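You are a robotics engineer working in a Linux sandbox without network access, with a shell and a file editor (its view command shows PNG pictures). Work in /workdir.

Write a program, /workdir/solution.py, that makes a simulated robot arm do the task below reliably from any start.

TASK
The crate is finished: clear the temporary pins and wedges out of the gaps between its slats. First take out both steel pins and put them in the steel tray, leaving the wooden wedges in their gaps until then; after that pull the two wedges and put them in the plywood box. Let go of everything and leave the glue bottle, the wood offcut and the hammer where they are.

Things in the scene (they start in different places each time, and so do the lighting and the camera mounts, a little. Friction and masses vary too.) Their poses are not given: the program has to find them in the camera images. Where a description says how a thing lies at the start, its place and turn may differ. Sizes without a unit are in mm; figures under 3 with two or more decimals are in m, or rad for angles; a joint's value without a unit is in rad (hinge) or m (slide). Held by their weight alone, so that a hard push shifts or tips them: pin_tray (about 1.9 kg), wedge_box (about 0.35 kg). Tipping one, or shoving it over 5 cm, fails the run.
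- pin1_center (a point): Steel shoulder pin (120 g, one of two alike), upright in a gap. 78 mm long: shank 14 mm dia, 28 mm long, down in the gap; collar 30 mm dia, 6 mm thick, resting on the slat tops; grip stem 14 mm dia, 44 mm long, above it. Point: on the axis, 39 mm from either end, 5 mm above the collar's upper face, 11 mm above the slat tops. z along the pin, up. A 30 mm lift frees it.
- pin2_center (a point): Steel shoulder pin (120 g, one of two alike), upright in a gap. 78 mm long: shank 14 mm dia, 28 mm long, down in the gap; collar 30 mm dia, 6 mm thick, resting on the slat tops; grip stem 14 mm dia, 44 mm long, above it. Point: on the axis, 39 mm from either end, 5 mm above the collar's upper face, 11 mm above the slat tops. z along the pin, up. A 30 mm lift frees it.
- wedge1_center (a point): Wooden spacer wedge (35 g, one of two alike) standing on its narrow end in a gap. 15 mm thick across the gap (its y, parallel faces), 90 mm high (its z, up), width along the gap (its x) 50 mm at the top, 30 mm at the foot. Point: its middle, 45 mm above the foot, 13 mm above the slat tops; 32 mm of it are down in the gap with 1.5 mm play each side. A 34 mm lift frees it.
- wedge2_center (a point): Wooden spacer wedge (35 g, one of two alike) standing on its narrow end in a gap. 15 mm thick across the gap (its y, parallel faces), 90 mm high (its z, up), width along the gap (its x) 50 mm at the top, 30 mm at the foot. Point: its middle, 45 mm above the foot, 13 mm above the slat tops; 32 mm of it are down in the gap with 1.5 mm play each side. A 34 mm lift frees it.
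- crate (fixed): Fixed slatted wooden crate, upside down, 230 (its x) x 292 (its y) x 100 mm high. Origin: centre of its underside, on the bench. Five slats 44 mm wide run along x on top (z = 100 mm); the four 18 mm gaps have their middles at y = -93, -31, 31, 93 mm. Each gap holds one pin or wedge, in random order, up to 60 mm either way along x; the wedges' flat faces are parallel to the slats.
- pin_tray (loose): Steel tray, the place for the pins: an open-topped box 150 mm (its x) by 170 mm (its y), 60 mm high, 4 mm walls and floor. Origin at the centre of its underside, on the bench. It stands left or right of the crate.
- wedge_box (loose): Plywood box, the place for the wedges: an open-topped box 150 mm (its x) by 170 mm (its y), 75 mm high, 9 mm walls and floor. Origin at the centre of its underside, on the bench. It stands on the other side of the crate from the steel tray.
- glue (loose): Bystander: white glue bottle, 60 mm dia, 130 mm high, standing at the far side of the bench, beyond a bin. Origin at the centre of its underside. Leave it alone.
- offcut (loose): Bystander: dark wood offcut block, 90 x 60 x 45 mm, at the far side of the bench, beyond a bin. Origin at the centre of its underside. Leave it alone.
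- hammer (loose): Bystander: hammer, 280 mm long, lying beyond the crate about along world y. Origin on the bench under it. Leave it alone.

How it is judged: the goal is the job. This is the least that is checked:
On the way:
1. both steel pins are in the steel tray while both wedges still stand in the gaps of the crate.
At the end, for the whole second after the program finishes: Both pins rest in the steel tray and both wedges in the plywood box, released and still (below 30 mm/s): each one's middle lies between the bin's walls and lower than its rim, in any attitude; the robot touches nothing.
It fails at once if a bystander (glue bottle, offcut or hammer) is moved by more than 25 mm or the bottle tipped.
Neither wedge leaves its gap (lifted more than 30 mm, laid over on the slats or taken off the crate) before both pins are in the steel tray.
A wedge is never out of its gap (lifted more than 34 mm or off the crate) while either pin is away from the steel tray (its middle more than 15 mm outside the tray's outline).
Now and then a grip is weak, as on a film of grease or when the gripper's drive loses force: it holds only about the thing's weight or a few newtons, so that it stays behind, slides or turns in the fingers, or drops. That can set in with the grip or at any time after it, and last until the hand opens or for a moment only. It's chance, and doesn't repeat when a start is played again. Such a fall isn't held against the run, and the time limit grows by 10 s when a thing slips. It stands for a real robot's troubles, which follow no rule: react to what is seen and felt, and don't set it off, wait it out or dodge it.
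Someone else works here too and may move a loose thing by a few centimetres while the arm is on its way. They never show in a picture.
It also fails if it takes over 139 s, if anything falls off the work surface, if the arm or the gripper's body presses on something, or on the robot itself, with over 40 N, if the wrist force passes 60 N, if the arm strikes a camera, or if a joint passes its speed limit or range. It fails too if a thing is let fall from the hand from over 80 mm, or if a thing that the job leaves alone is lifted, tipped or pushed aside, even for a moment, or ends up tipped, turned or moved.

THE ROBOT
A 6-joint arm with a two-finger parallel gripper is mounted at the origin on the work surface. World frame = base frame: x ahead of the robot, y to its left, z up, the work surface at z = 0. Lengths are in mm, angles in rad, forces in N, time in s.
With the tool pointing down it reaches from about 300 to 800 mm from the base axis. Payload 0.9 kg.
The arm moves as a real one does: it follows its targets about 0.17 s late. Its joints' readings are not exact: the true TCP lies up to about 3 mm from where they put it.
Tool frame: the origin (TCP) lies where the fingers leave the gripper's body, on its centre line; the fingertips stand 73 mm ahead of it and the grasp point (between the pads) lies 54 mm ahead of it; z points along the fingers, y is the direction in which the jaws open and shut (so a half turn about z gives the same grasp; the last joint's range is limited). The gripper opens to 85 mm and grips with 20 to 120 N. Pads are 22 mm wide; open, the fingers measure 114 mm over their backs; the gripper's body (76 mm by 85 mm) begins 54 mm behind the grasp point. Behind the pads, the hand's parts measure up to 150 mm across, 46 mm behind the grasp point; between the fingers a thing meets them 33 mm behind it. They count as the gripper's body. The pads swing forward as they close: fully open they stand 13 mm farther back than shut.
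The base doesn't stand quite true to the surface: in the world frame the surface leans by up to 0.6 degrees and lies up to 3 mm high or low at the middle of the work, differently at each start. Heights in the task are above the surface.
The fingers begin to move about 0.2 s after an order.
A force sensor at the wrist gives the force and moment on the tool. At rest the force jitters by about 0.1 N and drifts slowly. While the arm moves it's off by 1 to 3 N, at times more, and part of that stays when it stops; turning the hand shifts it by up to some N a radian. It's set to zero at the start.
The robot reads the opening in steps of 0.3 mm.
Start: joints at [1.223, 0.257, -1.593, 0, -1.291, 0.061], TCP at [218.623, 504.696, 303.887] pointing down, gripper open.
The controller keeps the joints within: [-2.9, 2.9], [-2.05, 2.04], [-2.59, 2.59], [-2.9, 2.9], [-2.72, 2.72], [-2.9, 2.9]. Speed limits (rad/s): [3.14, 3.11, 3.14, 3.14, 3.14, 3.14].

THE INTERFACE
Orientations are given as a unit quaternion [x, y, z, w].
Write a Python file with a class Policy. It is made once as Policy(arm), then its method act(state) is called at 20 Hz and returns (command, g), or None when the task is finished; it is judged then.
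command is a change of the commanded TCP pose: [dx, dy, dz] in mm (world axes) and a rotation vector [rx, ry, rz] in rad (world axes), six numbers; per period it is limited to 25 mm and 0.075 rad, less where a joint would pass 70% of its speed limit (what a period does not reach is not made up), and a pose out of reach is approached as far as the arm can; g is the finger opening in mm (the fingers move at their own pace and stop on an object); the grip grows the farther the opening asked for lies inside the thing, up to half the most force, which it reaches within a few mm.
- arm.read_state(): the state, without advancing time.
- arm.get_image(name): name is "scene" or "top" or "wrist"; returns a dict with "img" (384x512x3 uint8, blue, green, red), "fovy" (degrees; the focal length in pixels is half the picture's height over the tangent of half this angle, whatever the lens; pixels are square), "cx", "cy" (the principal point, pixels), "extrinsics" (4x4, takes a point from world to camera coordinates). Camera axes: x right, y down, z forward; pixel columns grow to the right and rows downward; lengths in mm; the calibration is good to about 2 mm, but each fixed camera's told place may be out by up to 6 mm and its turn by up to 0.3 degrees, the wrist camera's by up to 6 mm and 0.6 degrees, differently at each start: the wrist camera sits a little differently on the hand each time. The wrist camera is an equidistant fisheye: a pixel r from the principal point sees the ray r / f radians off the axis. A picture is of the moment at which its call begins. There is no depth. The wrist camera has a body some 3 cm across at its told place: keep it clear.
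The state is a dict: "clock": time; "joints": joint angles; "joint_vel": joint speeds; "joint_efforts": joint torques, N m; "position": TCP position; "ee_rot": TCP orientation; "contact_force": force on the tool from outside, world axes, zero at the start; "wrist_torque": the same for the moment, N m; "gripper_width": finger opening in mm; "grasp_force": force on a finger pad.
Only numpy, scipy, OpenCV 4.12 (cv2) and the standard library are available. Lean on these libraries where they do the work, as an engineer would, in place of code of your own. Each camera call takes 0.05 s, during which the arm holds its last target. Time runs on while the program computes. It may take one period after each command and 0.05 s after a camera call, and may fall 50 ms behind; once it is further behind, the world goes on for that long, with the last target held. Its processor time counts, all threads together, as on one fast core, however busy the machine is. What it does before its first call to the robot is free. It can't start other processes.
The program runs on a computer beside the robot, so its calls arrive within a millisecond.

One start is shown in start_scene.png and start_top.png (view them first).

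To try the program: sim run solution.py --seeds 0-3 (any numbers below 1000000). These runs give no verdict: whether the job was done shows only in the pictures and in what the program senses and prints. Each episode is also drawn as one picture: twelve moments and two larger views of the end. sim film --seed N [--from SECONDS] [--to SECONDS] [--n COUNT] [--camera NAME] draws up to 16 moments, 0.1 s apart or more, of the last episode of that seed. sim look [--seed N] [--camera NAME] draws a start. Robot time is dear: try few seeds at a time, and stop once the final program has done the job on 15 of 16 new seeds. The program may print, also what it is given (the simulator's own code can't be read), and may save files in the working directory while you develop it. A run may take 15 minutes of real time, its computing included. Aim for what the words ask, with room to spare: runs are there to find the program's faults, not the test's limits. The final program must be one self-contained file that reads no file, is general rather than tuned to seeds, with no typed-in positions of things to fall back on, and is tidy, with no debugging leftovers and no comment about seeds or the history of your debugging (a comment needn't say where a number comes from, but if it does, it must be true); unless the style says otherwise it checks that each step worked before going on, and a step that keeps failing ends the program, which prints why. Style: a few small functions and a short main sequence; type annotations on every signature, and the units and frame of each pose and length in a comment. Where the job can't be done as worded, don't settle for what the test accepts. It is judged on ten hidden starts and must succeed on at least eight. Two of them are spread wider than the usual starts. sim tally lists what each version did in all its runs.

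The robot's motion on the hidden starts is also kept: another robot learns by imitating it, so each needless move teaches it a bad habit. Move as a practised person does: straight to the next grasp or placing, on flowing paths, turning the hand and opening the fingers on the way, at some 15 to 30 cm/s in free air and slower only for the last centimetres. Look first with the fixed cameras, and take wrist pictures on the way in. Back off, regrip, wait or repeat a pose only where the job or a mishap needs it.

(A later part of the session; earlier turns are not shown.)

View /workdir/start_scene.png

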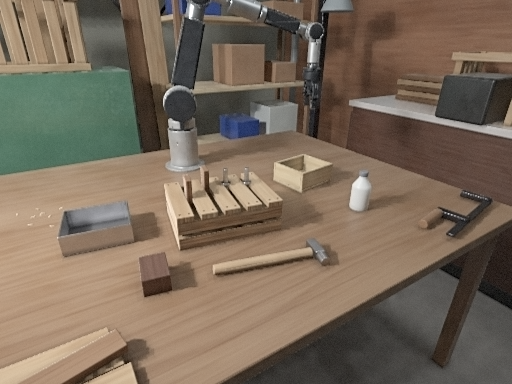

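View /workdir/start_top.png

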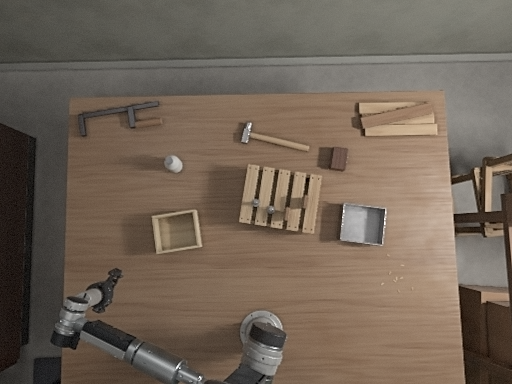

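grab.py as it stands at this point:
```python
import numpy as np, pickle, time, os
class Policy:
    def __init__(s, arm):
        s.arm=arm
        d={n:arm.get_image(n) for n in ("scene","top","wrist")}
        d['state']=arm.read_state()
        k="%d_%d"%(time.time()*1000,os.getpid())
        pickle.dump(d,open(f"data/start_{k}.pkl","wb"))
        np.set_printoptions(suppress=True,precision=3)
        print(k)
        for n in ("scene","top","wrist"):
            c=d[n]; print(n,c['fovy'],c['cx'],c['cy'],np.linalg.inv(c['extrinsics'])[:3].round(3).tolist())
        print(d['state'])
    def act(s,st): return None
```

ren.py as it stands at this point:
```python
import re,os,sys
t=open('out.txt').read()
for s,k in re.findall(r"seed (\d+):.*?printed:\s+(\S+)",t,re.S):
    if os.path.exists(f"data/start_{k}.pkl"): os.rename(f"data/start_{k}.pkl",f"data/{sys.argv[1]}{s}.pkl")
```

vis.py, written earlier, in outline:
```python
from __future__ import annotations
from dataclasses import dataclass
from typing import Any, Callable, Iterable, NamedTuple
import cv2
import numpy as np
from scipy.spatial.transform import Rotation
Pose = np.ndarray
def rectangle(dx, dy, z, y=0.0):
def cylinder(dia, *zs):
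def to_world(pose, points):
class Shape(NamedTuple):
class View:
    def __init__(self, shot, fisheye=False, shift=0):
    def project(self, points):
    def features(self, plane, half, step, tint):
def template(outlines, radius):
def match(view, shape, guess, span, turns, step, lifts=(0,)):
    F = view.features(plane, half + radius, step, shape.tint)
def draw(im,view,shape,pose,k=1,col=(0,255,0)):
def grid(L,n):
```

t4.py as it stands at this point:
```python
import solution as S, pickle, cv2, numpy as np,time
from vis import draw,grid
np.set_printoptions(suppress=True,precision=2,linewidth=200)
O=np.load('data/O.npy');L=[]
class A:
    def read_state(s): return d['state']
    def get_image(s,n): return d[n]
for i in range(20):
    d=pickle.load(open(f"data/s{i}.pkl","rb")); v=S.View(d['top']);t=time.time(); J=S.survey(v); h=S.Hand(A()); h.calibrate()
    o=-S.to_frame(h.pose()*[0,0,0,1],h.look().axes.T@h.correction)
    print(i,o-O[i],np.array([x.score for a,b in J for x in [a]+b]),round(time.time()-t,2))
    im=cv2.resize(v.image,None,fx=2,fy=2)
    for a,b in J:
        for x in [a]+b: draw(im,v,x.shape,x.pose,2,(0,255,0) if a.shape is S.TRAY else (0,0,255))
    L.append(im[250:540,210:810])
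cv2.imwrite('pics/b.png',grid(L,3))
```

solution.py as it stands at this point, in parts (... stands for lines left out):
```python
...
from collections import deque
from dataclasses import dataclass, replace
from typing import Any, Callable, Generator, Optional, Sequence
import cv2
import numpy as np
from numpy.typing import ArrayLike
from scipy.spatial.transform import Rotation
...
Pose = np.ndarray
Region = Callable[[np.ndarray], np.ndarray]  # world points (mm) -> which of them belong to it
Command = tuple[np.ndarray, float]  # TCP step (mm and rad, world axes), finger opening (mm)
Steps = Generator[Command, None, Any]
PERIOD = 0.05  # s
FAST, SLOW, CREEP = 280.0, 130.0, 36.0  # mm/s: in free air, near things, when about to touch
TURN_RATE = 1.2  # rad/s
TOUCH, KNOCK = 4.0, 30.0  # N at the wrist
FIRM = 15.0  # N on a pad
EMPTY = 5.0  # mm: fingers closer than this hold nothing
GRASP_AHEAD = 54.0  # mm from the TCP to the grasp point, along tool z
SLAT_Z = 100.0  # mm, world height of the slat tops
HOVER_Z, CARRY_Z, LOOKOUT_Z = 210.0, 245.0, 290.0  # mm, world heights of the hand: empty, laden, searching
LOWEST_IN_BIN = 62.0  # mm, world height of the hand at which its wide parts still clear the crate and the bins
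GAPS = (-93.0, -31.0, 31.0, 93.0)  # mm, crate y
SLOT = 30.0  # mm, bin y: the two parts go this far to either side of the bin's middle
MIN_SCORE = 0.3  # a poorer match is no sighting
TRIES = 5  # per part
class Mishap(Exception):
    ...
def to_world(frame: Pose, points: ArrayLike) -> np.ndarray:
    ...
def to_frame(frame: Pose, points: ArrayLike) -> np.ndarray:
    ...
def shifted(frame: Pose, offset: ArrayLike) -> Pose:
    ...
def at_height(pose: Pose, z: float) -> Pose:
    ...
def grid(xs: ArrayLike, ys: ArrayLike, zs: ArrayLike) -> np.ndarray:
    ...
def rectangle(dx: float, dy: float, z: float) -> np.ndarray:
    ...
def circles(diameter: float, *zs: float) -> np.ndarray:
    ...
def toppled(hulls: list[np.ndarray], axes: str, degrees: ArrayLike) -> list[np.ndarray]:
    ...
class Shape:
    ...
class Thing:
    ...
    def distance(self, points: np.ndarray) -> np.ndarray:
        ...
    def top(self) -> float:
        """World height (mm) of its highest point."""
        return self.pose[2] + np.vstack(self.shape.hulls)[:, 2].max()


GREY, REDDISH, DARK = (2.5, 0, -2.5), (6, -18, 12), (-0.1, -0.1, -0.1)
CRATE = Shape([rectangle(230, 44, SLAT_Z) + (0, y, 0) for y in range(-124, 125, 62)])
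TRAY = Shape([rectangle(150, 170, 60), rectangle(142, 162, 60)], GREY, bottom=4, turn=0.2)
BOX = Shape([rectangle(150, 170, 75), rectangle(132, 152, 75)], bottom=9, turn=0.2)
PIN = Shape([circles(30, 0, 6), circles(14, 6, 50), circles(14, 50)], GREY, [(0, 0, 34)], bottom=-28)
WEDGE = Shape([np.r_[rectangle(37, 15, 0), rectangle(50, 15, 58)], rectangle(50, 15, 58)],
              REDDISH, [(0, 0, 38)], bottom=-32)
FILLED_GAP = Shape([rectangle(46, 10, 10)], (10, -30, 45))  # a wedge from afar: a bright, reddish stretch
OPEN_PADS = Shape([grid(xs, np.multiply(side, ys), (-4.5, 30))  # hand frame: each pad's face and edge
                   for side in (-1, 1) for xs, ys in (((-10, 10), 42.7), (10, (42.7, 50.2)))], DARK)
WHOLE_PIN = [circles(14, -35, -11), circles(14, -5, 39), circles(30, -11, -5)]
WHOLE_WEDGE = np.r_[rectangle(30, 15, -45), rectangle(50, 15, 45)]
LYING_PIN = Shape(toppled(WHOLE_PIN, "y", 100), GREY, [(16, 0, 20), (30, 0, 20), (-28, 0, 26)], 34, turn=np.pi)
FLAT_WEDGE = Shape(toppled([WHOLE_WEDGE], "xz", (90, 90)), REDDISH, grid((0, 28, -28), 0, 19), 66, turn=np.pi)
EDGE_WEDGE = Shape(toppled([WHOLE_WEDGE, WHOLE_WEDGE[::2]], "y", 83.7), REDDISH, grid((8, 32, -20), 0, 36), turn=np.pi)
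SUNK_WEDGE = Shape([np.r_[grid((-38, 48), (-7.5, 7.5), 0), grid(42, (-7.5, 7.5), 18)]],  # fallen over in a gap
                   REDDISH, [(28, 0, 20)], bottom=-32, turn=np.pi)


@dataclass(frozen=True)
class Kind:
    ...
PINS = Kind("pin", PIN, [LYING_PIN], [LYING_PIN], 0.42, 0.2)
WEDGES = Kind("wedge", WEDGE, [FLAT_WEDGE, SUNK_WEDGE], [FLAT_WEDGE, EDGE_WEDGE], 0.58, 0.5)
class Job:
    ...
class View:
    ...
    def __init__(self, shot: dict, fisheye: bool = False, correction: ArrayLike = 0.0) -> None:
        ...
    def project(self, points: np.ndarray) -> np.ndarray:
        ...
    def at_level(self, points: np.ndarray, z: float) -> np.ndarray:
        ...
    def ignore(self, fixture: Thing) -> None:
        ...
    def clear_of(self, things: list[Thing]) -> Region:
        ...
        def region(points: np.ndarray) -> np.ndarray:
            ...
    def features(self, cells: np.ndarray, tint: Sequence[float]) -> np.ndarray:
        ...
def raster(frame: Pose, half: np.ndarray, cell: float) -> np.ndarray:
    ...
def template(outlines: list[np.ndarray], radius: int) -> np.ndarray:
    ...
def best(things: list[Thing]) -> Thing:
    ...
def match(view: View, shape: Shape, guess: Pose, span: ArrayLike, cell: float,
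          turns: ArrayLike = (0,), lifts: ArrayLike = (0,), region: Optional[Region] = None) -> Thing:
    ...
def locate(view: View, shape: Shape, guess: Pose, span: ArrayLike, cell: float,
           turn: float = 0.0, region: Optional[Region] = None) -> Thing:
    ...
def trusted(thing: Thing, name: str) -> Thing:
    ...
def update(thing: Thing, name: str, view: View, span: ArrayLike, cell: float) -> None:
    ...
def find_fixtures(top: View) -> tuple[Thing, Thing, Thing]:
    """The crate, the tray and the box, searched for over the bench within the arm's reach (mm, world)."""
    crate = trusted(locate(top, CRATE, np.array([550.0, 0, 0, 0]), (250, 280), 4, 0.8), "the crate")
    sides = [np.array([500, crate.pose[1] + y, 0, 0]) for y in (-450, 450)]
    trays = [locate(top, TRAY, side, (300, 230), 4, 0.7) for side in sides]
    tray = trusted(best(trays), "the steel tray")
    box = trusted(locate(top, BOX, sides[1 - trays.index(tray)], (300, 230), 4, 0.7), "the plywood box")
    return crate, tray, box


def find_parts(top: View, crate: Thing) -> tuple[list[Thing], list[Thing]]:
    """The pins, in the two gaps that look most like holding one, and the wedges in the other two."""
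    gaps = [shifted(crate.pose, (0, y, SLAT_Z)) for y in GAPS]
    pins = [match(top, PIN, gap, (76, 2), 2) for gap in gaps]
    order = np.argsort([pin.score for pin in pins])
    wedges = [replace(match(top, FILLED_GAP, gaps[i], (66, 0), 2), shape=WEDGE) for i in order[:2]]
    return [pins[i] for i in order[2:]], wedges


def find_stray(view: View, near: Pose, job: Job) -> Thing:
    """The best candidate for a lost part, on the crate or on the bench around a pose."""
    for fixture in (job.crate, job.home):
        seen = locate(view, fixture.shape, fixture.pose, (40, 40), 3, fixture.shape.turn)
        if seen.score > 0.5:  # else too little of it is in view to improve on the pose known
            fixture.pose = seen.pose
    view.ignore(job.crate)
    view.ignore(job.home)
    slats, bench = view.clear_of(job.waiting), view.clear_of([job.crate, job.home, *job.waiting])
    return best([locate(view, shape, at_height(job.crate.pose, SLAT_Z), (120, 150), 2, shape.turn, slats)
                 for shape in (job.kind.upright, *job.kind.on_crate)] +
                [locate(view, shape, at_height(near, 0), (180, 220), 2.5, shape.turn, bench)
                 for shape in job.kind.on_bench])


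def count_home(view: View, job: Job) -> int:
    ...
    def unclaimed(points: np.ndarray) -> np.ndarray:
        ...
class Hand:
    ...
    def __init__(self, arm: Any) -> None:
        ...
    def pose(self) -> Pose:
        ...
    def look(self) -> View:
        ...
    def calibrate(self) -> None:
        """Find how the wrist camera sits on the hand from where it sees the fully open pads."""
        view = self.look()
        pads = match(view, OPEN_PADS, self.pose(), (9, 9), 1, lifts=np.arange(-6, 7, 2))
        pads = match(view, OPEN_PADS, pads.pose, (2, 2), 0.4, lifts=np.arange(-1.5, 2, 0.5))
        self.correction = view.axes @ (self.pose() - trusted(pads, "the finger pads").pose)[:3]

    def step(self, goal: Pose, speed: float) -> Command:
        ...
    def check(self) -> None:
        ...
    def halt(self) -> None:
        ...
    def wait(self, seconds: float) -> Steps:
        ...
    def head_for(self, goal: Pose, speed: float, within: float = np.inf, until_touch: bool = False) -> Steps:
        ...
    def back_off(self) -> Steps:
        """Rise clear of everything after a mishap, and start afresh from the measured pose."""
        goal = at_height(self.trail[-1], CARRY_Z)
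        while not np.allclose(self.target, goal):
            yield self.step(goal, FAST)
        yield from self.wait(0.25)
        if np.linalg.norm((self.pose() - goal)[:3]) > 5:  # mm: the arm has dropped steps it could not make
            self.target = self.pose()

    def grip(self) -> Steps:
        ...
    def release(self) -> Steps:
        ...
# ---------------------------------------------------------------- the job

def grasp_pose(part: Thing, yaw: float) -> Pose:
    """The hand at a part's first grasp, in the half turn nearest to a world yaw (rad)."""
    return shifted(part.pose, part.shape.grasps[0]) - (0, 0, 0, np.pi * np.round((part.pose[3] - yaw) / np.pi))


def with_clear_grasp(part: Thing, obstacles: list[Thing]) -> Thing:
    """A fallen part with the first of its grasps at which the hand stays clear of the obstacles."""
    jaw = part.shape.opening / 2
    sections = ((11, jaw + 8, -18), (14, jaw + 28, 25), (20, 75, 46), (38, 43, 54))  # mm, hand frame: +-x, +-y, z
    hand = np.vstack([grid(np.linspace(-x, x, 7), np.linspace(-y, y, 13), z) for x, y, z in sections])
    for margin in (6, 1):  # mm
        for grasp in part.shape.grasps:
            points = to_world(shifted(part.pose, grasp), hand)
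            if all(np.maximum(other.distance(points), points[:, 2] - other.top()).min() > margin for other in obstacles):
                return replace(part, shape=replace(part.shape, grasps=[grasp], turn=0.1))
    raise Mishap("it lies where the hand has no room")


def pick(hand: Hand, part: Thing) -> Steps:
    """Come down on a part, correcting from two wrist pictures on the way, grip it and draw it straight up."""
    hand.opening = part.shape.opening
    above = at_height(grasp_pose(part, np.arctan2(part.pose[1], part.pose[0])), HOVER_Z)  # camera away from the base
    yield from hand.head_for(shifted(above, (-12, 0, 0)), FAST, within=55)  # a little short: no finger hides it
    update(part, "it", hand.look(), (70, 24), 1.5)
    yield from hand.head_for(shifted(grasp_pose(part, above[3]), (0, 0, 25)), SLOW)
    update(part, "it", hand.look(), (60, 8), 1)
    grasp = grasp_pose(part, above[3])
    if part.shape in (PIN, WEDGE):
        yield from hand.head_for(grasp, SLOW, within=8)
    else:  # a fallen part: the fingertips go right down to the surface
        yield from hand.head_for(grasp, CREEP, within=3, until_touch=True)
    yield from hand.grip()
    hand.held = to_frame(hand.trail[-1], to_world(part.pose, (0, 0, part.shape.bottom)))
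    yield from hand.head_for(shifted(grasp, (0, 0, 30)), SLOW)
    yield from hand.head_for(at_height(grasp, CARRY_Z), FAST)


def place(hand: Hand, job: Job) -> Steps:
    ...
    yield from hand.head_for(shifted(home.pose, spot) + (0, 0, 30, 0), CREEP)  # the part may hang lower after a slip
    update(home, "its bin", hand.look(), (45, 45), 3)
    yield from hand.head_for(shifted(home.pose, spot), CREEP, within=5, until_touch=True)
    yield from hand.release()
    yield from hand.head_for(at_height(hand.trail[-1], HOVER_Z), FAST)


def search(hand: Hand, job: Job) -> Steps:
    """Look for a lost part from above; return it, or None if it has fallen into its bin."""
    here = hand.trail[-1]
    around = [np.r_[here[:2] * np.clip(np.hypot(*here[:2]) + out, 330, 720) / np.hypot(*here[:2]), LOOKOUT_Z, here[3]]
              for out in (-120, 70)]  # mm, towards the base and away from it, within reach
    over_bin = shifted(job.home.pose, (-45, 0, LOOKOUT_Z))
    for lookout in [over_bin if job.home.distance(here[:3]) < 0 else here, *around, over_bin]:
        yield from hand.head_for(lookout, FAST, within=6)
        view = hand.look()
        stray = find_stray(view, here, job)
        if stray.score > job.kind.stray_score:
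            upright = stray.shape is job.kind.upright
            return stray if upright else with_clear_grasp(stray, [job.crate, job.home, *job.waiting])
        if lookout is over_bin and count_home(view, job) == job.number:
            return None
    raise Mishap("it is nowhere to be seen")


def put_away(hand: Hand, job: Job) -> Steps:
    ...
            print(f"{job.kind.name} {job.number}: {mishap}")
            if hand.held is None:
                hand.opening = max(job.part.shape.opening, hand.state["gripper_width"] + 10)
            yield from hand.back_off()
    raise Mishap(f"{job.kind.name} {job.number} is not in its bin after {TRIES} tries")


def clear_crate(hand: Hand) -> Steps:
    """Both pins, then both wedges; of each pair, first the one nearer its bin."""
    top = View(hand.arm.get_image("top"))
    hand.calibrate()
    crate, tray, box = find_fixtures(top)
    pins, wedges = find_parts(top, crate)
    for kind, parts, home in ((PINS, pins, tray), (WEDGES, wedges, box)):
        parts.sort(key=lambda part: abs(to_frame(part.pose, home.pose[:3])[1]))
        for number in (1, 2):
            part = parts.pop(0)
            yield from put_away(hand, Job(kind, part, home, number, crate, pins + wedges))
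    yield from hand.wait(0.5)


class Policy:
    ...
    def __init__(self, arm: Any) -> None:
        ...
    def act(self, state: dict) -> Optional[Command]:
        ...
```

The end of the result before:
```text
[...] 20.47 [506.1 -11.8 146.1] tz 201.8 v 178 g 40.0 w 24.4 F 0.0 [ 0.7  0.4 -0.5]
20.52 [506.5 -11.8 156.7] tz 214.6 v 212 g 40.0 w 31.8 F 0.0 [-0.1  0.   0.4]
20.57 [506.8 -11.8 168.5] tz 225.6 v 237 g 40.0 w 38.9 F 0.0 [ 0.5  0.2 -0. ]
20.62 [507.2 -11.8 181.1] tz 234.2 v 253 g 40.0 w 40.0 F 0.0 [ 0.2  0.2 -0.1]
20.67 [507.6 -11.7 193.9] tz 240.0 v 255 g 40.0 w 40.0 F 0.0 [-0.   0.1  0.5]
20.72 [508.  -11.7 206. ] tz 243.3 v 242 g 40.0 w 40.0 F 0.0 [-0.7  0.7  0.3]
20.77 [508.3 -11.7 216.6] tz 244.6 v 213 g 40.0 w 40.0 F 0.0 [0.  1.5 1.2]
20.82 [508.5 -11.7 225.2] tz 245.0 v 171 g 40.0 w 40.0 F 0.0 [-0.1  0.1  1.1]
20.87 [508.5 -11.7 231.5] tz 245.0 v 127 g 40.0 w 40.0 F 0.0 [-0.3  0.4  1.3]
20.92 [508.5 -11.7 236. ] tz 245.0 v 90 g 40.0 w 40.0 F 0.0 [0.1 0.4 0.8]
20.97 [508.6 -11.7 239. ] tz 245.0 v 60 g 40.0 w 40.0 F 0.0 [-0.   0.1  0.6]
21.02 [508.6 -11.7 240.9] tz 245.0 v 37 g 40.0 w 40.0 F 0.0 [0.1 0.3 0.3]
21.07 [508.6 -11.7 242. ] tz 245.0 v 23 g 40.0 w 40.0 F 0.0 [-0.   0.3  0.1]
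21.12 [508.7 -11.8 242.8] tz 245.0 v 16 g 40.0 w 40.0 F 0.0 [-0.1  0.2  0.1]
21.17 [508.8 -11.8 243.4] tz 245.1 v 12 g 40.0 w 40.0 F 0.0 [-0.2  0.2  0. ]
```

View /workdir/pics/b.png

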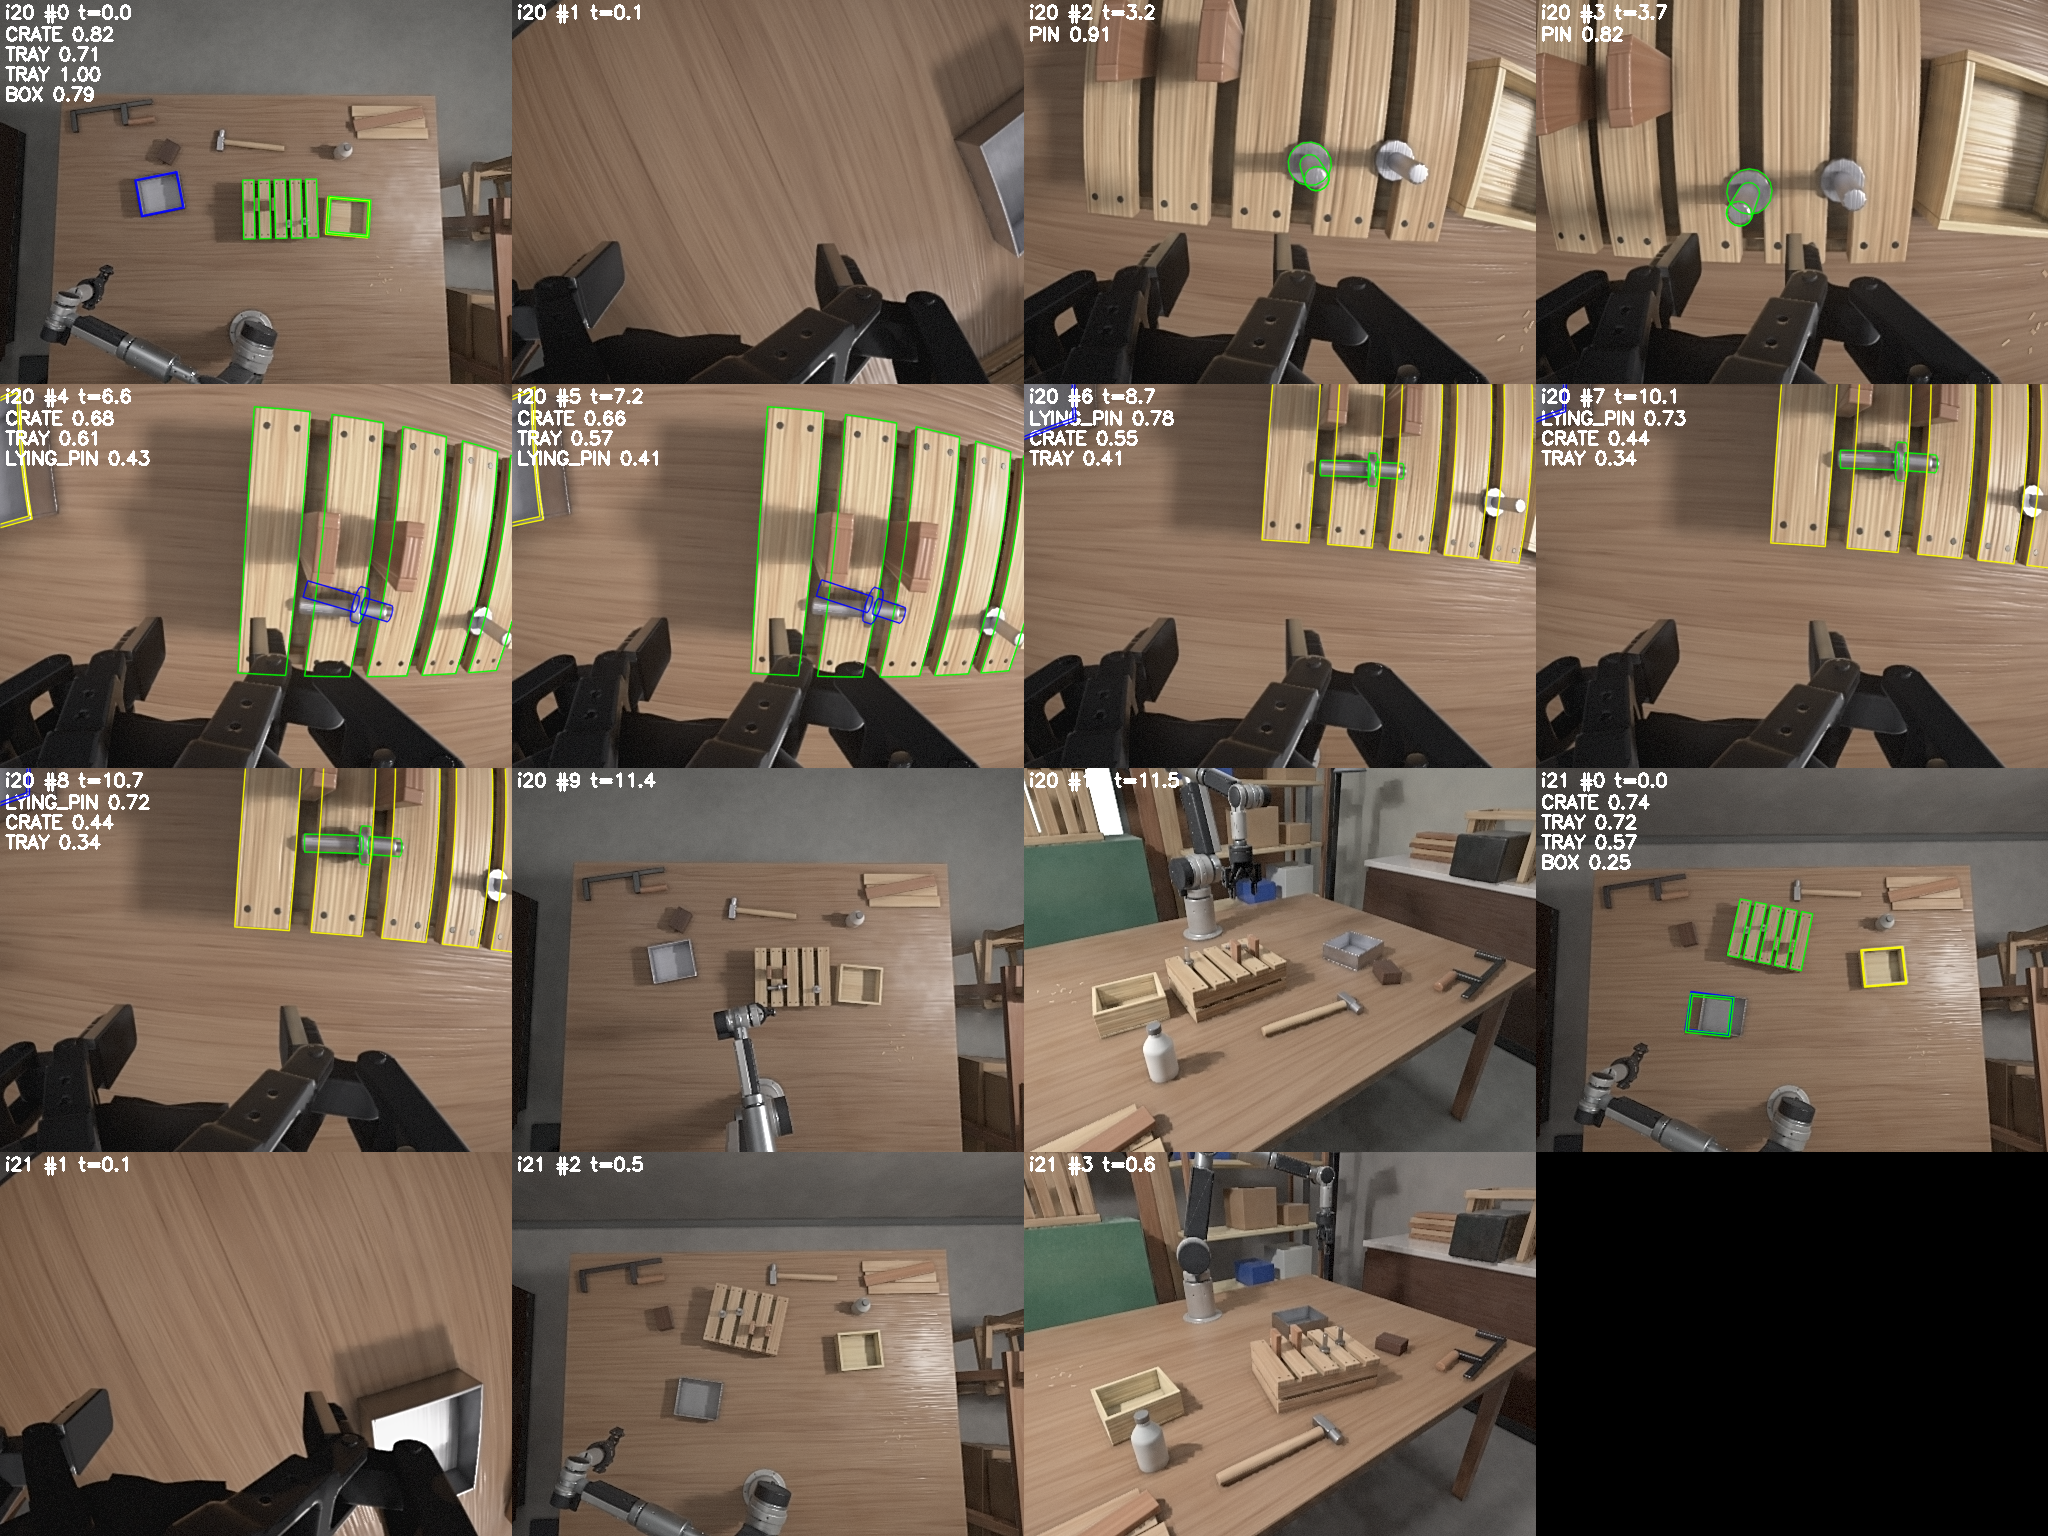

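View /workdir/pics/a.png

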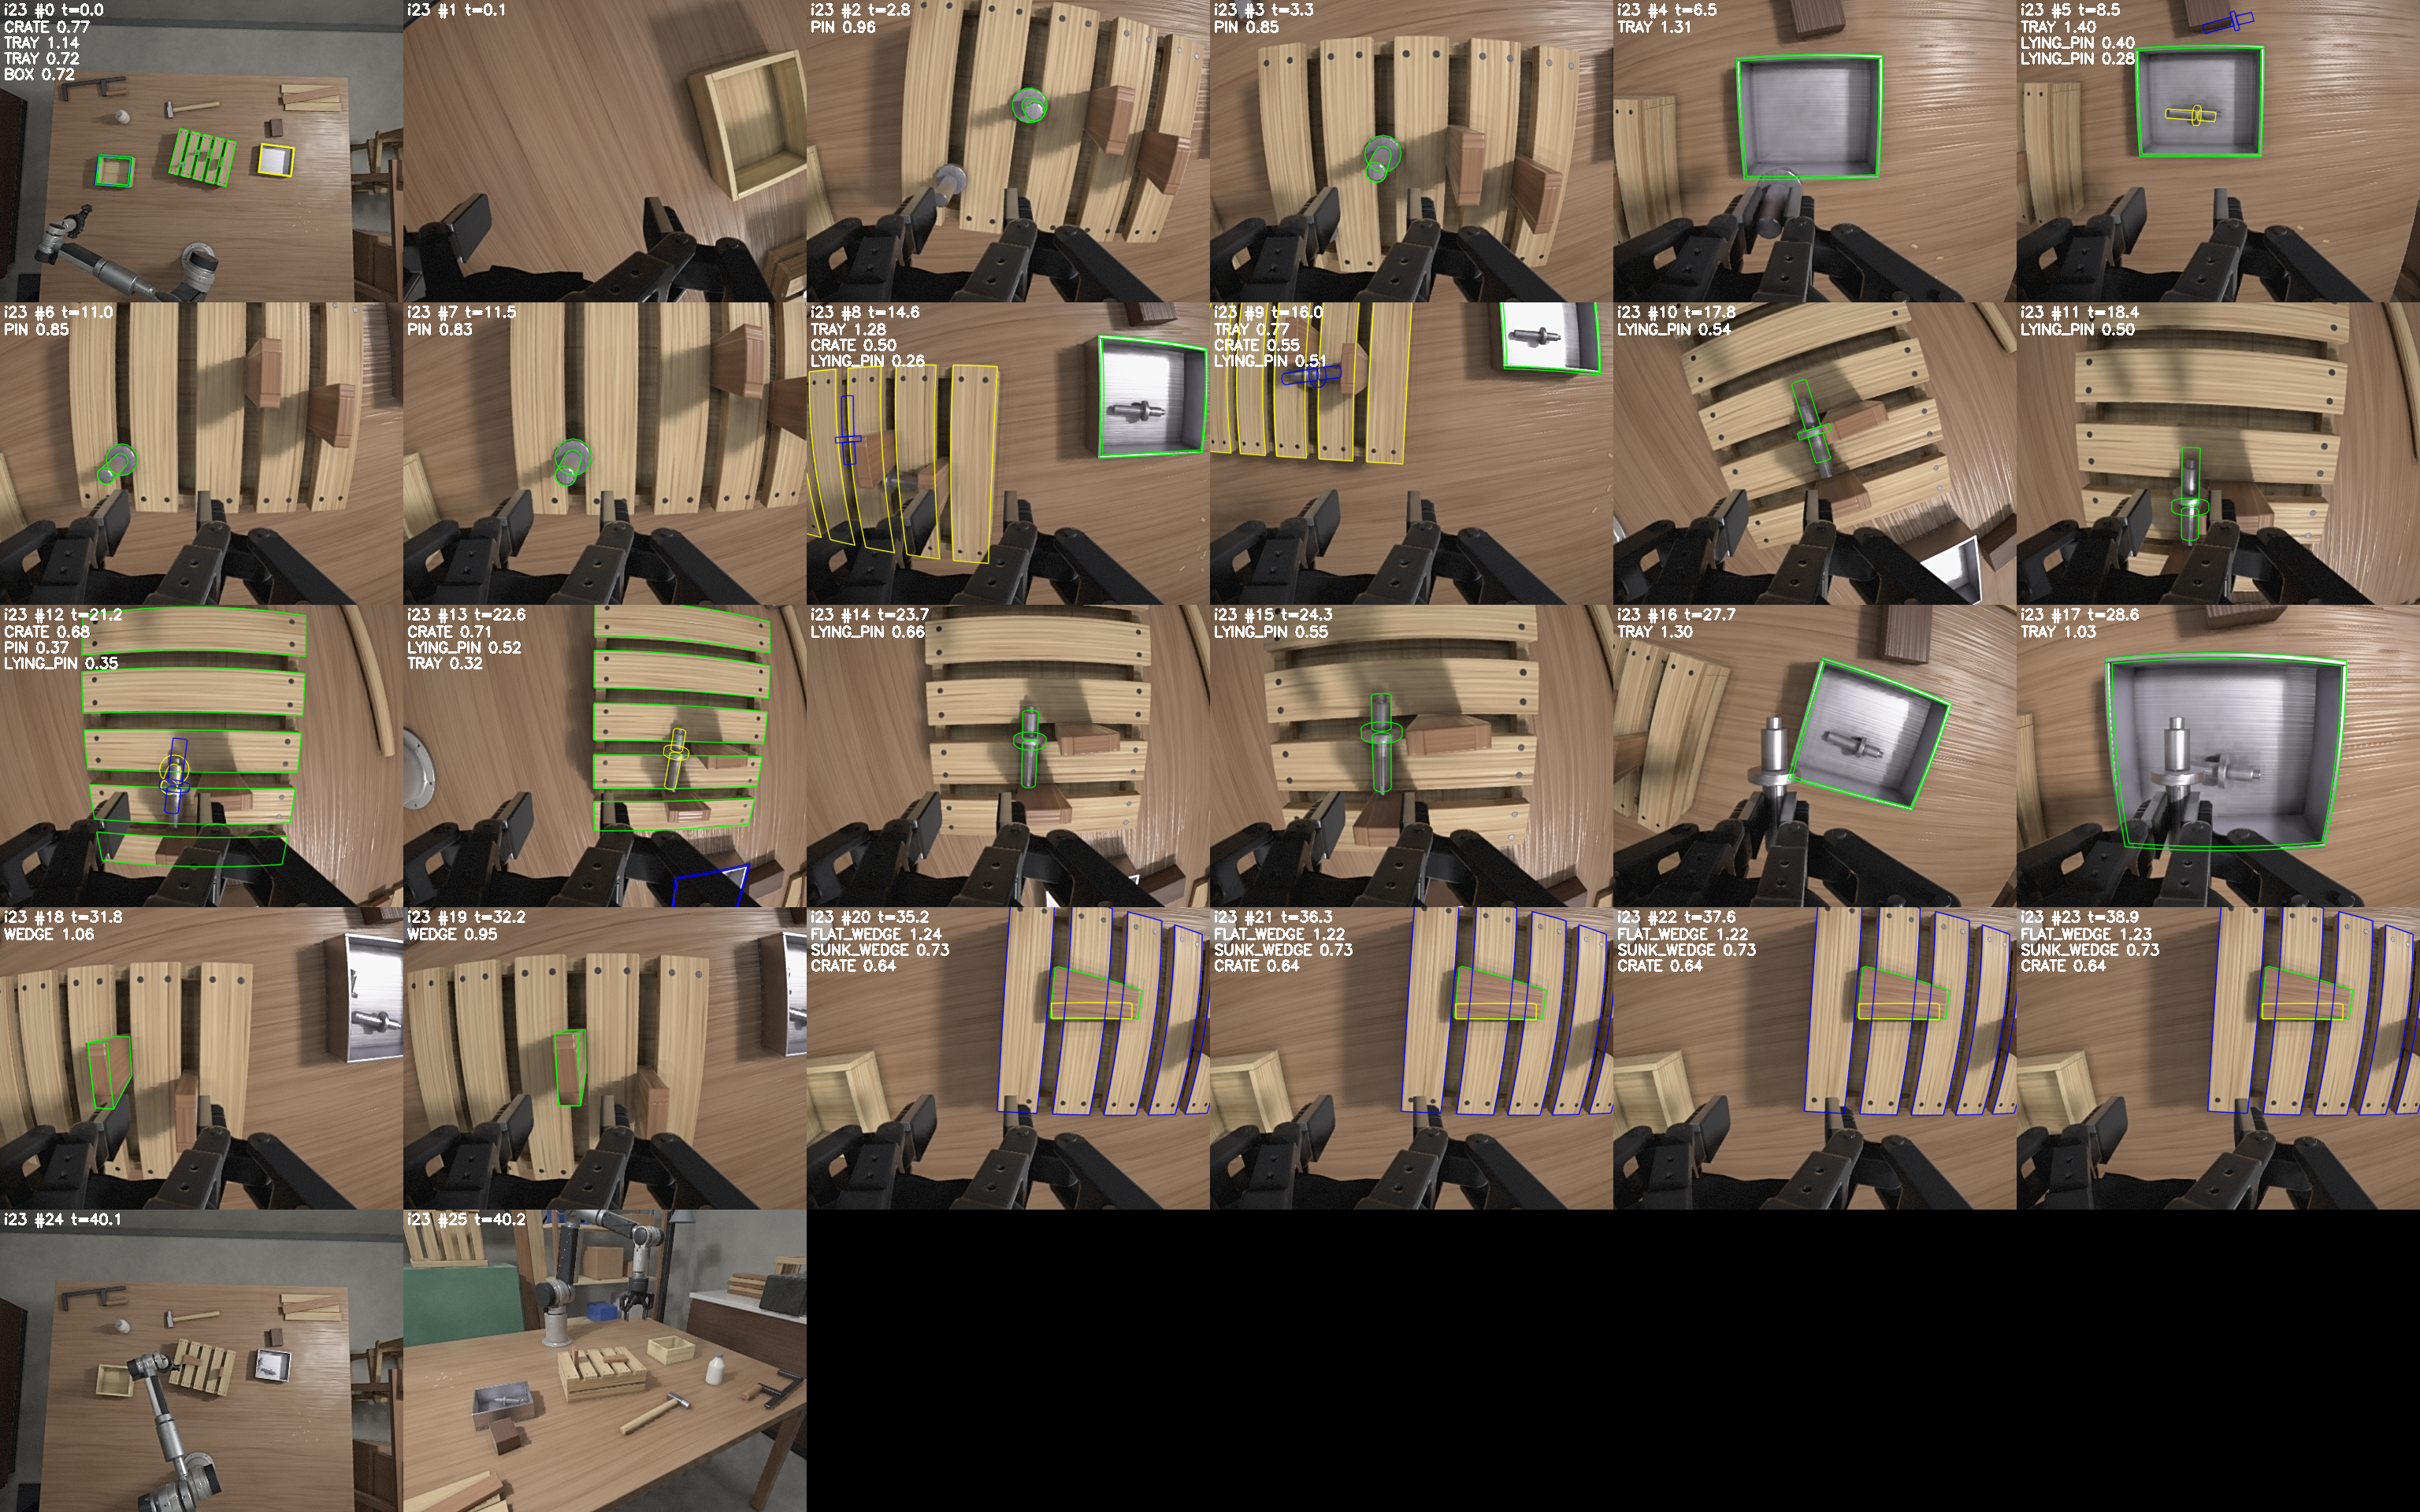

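```bash
cd /workdir; cat > ed.py <<'E'
s=open('solution.py').read()
def rep(a,b):
    global s
    assert a in s,a
    s=s.replace(a,b); open('solution.py','w').write(s)
def between(a,b,new):
    global s
    i=s.index(a); j=s.index(b,i); s=s[:i]+new+s[j:]; open('solution.py','w').write(s)
E
python3 - <<'E'
from ed import *
between("    sides = [np.array([500, crate","\n\ndef find_parts",'''    sides = [np.array([490.0, y, 0, 0]) for y in (-350, 350)]
    trays, boxes = ([locate(top, shape, side, (290, 270), 4, 0.6, lambda points: crate.distance(points) > 50)
                     for side in sides] for shape in (TRAY, BOX))
    tray, box = max(zip(trays, reversed(boxes)), key=lambda pair: pair[0].score + pair[1].score)
    return crate, trusted(tray, "the steel tray"), trusted(box, "the plywood box")
''')
rep("[circles(14, -35, -11), circles","[circles(9, -39, -31), circles(14, -31, -11), circles")
rep("[(16, 0, 20), (30, 0, 20), (-28, 0, 26)], 34","[*grid((16, 21, 26, 32), 0, 20), (-26, 0, 22)], 34")
rep("grid((0, 28, -28), 0, 19)","grid((0, 15, -15, 30, -30), 0, 19)")
between("def with_clear_grasp","    yield from hand.grip()",'''def room(part: Thing, grasp: ArrayLike, obstacles: list[Thing]) -> float:
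    """The least distance (mm) from the obstacles to the hand at a grasp point (mm, the part's frame)."""
    jaw = part.shape.opening / 2
    sections = ((11, jaw + 8, -10), (14, jaw + 28, 25), (20, 75, 46), (38, 43, 54))  # mm, hand frame: +-x, +-y, z
    hand = np.vstack([grid(np.linspace(-x, x, 7), np.linspace(-y, y, 13), z) for x, y, z in sections])
    points = to_world(shifted(part.pose, grasp), hand)
    return min(np.maximum(other.distance(points), points[:, 2] - other.top()).min() for other in obstacles)


def choose_grasp(view: View, job: Job) -> None:
    """Settle on the first of a fallen part's grasps that leaves the hand 6 mm of room, or else the roomiest."""
    refresh(view, job)
    shape = job.part.shape
    rooms = [min(room(job.part, grasp, [job.crate, job.home, *job.waiting]), 6) for grasp in shape.grasps]
    if max(rooms) < 0:
        raise Mishap("it lies where the hand has no room")
    job.part.shape = replace(shape, grasps=[shape.grasps[np.argmax(rooms)]], turn=0.1)


def pick(hand: Hand, job: Job) -> Steps:
    """Come down on the part, correcting from two wrist pictures on the way, grip it and draw it straight up."""
    part = job.part
    fallen = part.shape is not job.kind.upright
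    hand.opening = part.shape.opening
    above = at_height(grasp_pose(part, np.arctan2(part.pose[1], part.pose[0])), HOVER_Z)  # camera away from the base
    short, within = (30, 10) if fallen else (12, 55)  # mm; stopping short keeps the fingers from hiding the part
    yield from hand.head_for(shifted(above, (-short, 0, 0)), FAST, within)
    view = hand.look()
    update(part, "it", view, (70, 24), 1.5)
    if fallen:
        choose_grasp(view, job)
        yield from hand.head_for(at_height(grasp_pose(part, above[3]), HOVER_Z - 15), SLOW)
    yield from hand.head_for(shifted(grasp_pose(part, above[3]), (0, 0, 25)), SLOW)
    update(part, "it", hand.look(), (60, 8), 1)
    grasp = grasp_pose(part, above[3])
    if fallen:  # the fingertips go right down to the surface
        yield from hand.head_for(grasp, CREEP, within=3, until_touch=True)
    else:
        yield from hand.head_for(grasp, SLOW, within=8)
''')
between("def find_stray","    view.ignore(job.crate)",'''def refresh(view: View, job: Job) -> None:
    """Renew the poses of the things around a part, as far as they show well in a picture."""
    for thing in (job.crate, job.home, *job.waiting):
        span, cell = ((30, 20), 1.5) if thing in job.waiting else ((40, 40), 3)  # mm
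        seen = locate(view, thing.shape, thing.pose, span, cell, thing.shape.turn)
        if seen.score > 0.6:
            thing.pose = seen.pose


def find_stray(view: View, near: Pose, job: Job) -> Thing:
    """The best candidate for a lost part, on the crate or on the bench around a pose."""
    refresh(view, job)
''')
between("def search","\n\ndef clear_crate",'''def search(hand: Hand, job: Job, near: Pose) -> Steps:
    """Look from above for a part lost near a pose; return it, or None if it has fallen into its bin."""
    over_bin = shifted(job.home.pose, (-45, 0, LOOKOUT_Z))  # the camera is then about over the bin's middle
    around = [at_height(shifted(near, (x, 0, 0)), z) for x, z in ((-20, CARRY_Z), (-130, LOOKOUT_Z), (70, LOOKOUT_Z))]
    for lookout in [over_bin, *around] if job.home.distance(near[:3]) < 0 else [around[0], over_bin, *around[1:]]:
        lookout[:2] *= np.clip(np.hypot(*lookout[:2]), 300, 780) / np.hypot(*lookout[:2])  # mm: within reach
        yield from hand.head_for(lookout, FAST, within=10)
        view = hand.look()
        stray = find_stray(view, near, job)
        if stray.score > job.kind.stray_score:
            return stray
        if lookout is over_bin and count_home(view, job) == job.number:
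            return None
    raise Mishap("it is nowhere to be seen")


def put_away(hand: Hand, job: Job) -> Steps:
    """Get one part into its bin, finding it again and starting over after a mishap."""
    lost_at: Optional[Pose] = None
    for _ in range(TRIES):
        if lost_at is not None and hand.held is None:
            stray = yield from search(hand, job, lost_at)
            if stray is None:
                return
            job.part = stray
        try:
            if hand.held is None:
                yield from pick(hand, job)
            yield from place(hand, job)
            return
        except Mishap as mishap:
            print(f"{job.kind.name} {job.number}: {mishap}")
            lost_at = hand.pose()
            yield from hand.back_off()
    raise Mishap(f"{job.kind.name} {job.number} is not in its bin after {TRIES} tries")
''')
rep('raise Mishap("it is nowhere to be seen")','raise Mishap(f"{job.kind.name} {job.number} is nowhere to be seen")')
rep('''        goal = at_height(self.trail[-1], CARRY_Z)
''','''        if self.held is None:
            self.opening = max(self.opening, 30)  # mm
        goal = at_height(self.trail[-1], CARRY_Z)
''')
E
sim run grab.py --seeds 20-59 > out.txt; python3 ren.py s
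cat > t4.py <<'E'
import solution as S, pickle, cv2, numpy as np,time
from vis import draw,grid
np.set_printoptions(suppress=True,precision=2,linewidth=200)
L=[];R=[]
class A:
    def read_state(s): return d['state']
    def get_image(s,n): return d[n]
tr=S.trusted; sc={}
def T(t,n): sc[n]=t.score; return tr(t,n)
S.trusted=T
for i in range(60):
    d=pickle.load(open(f"data/s{i}.pkl","rb")); v=S.View(d['top']);c,t,b=S.find_fixtures(v); P,W=S.find_parts(v,c); h=S.Hand(A()); h.calibrate()
    g=sorted(S.match(v,S.PIN,S.shifted(c.pose,(0,y,100)),(76,2),2).score for y in S.GAPS)
    R.append([c.score,t.score,b.score,g[2]-g[1],sc['the finger pads'],np.linalg.norm(h.correction),*c.pose[[0,1,3]],t.pose[0],abs(t.pose[1]),t.pose[3],b.pose[0],abs(b.pose[1])])
    im=cv2.resize(v.image,None,fx=1.5,fy=1.5)
    for x in [t]+P: draw(im,v,x.shape,x.pose,1.5)
    for x in [b]+W: draw(im,v,x.shape,x.pose,1.5,(0,0,255))
    L.append(im[165:415,165:615])
print(np.min(R,0),np.max(R,0),sep='\n')
cv2.imwrite('pics/b.png',grid(L[20:],5))
E
python3 t4.py
```

View /workdir/pics/b.png

```text
[   0.71    0.83    0.64    0.14    0.44    1.82  440.   -140.14   -0.27  307.78  226.     -0.21  344.    234.  ]
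[  0.83   1.22   0.84   0.46   0.63   7.4  683.96 156.41   0.27 614.23 477.74   0.21 611.78 460.04]
```

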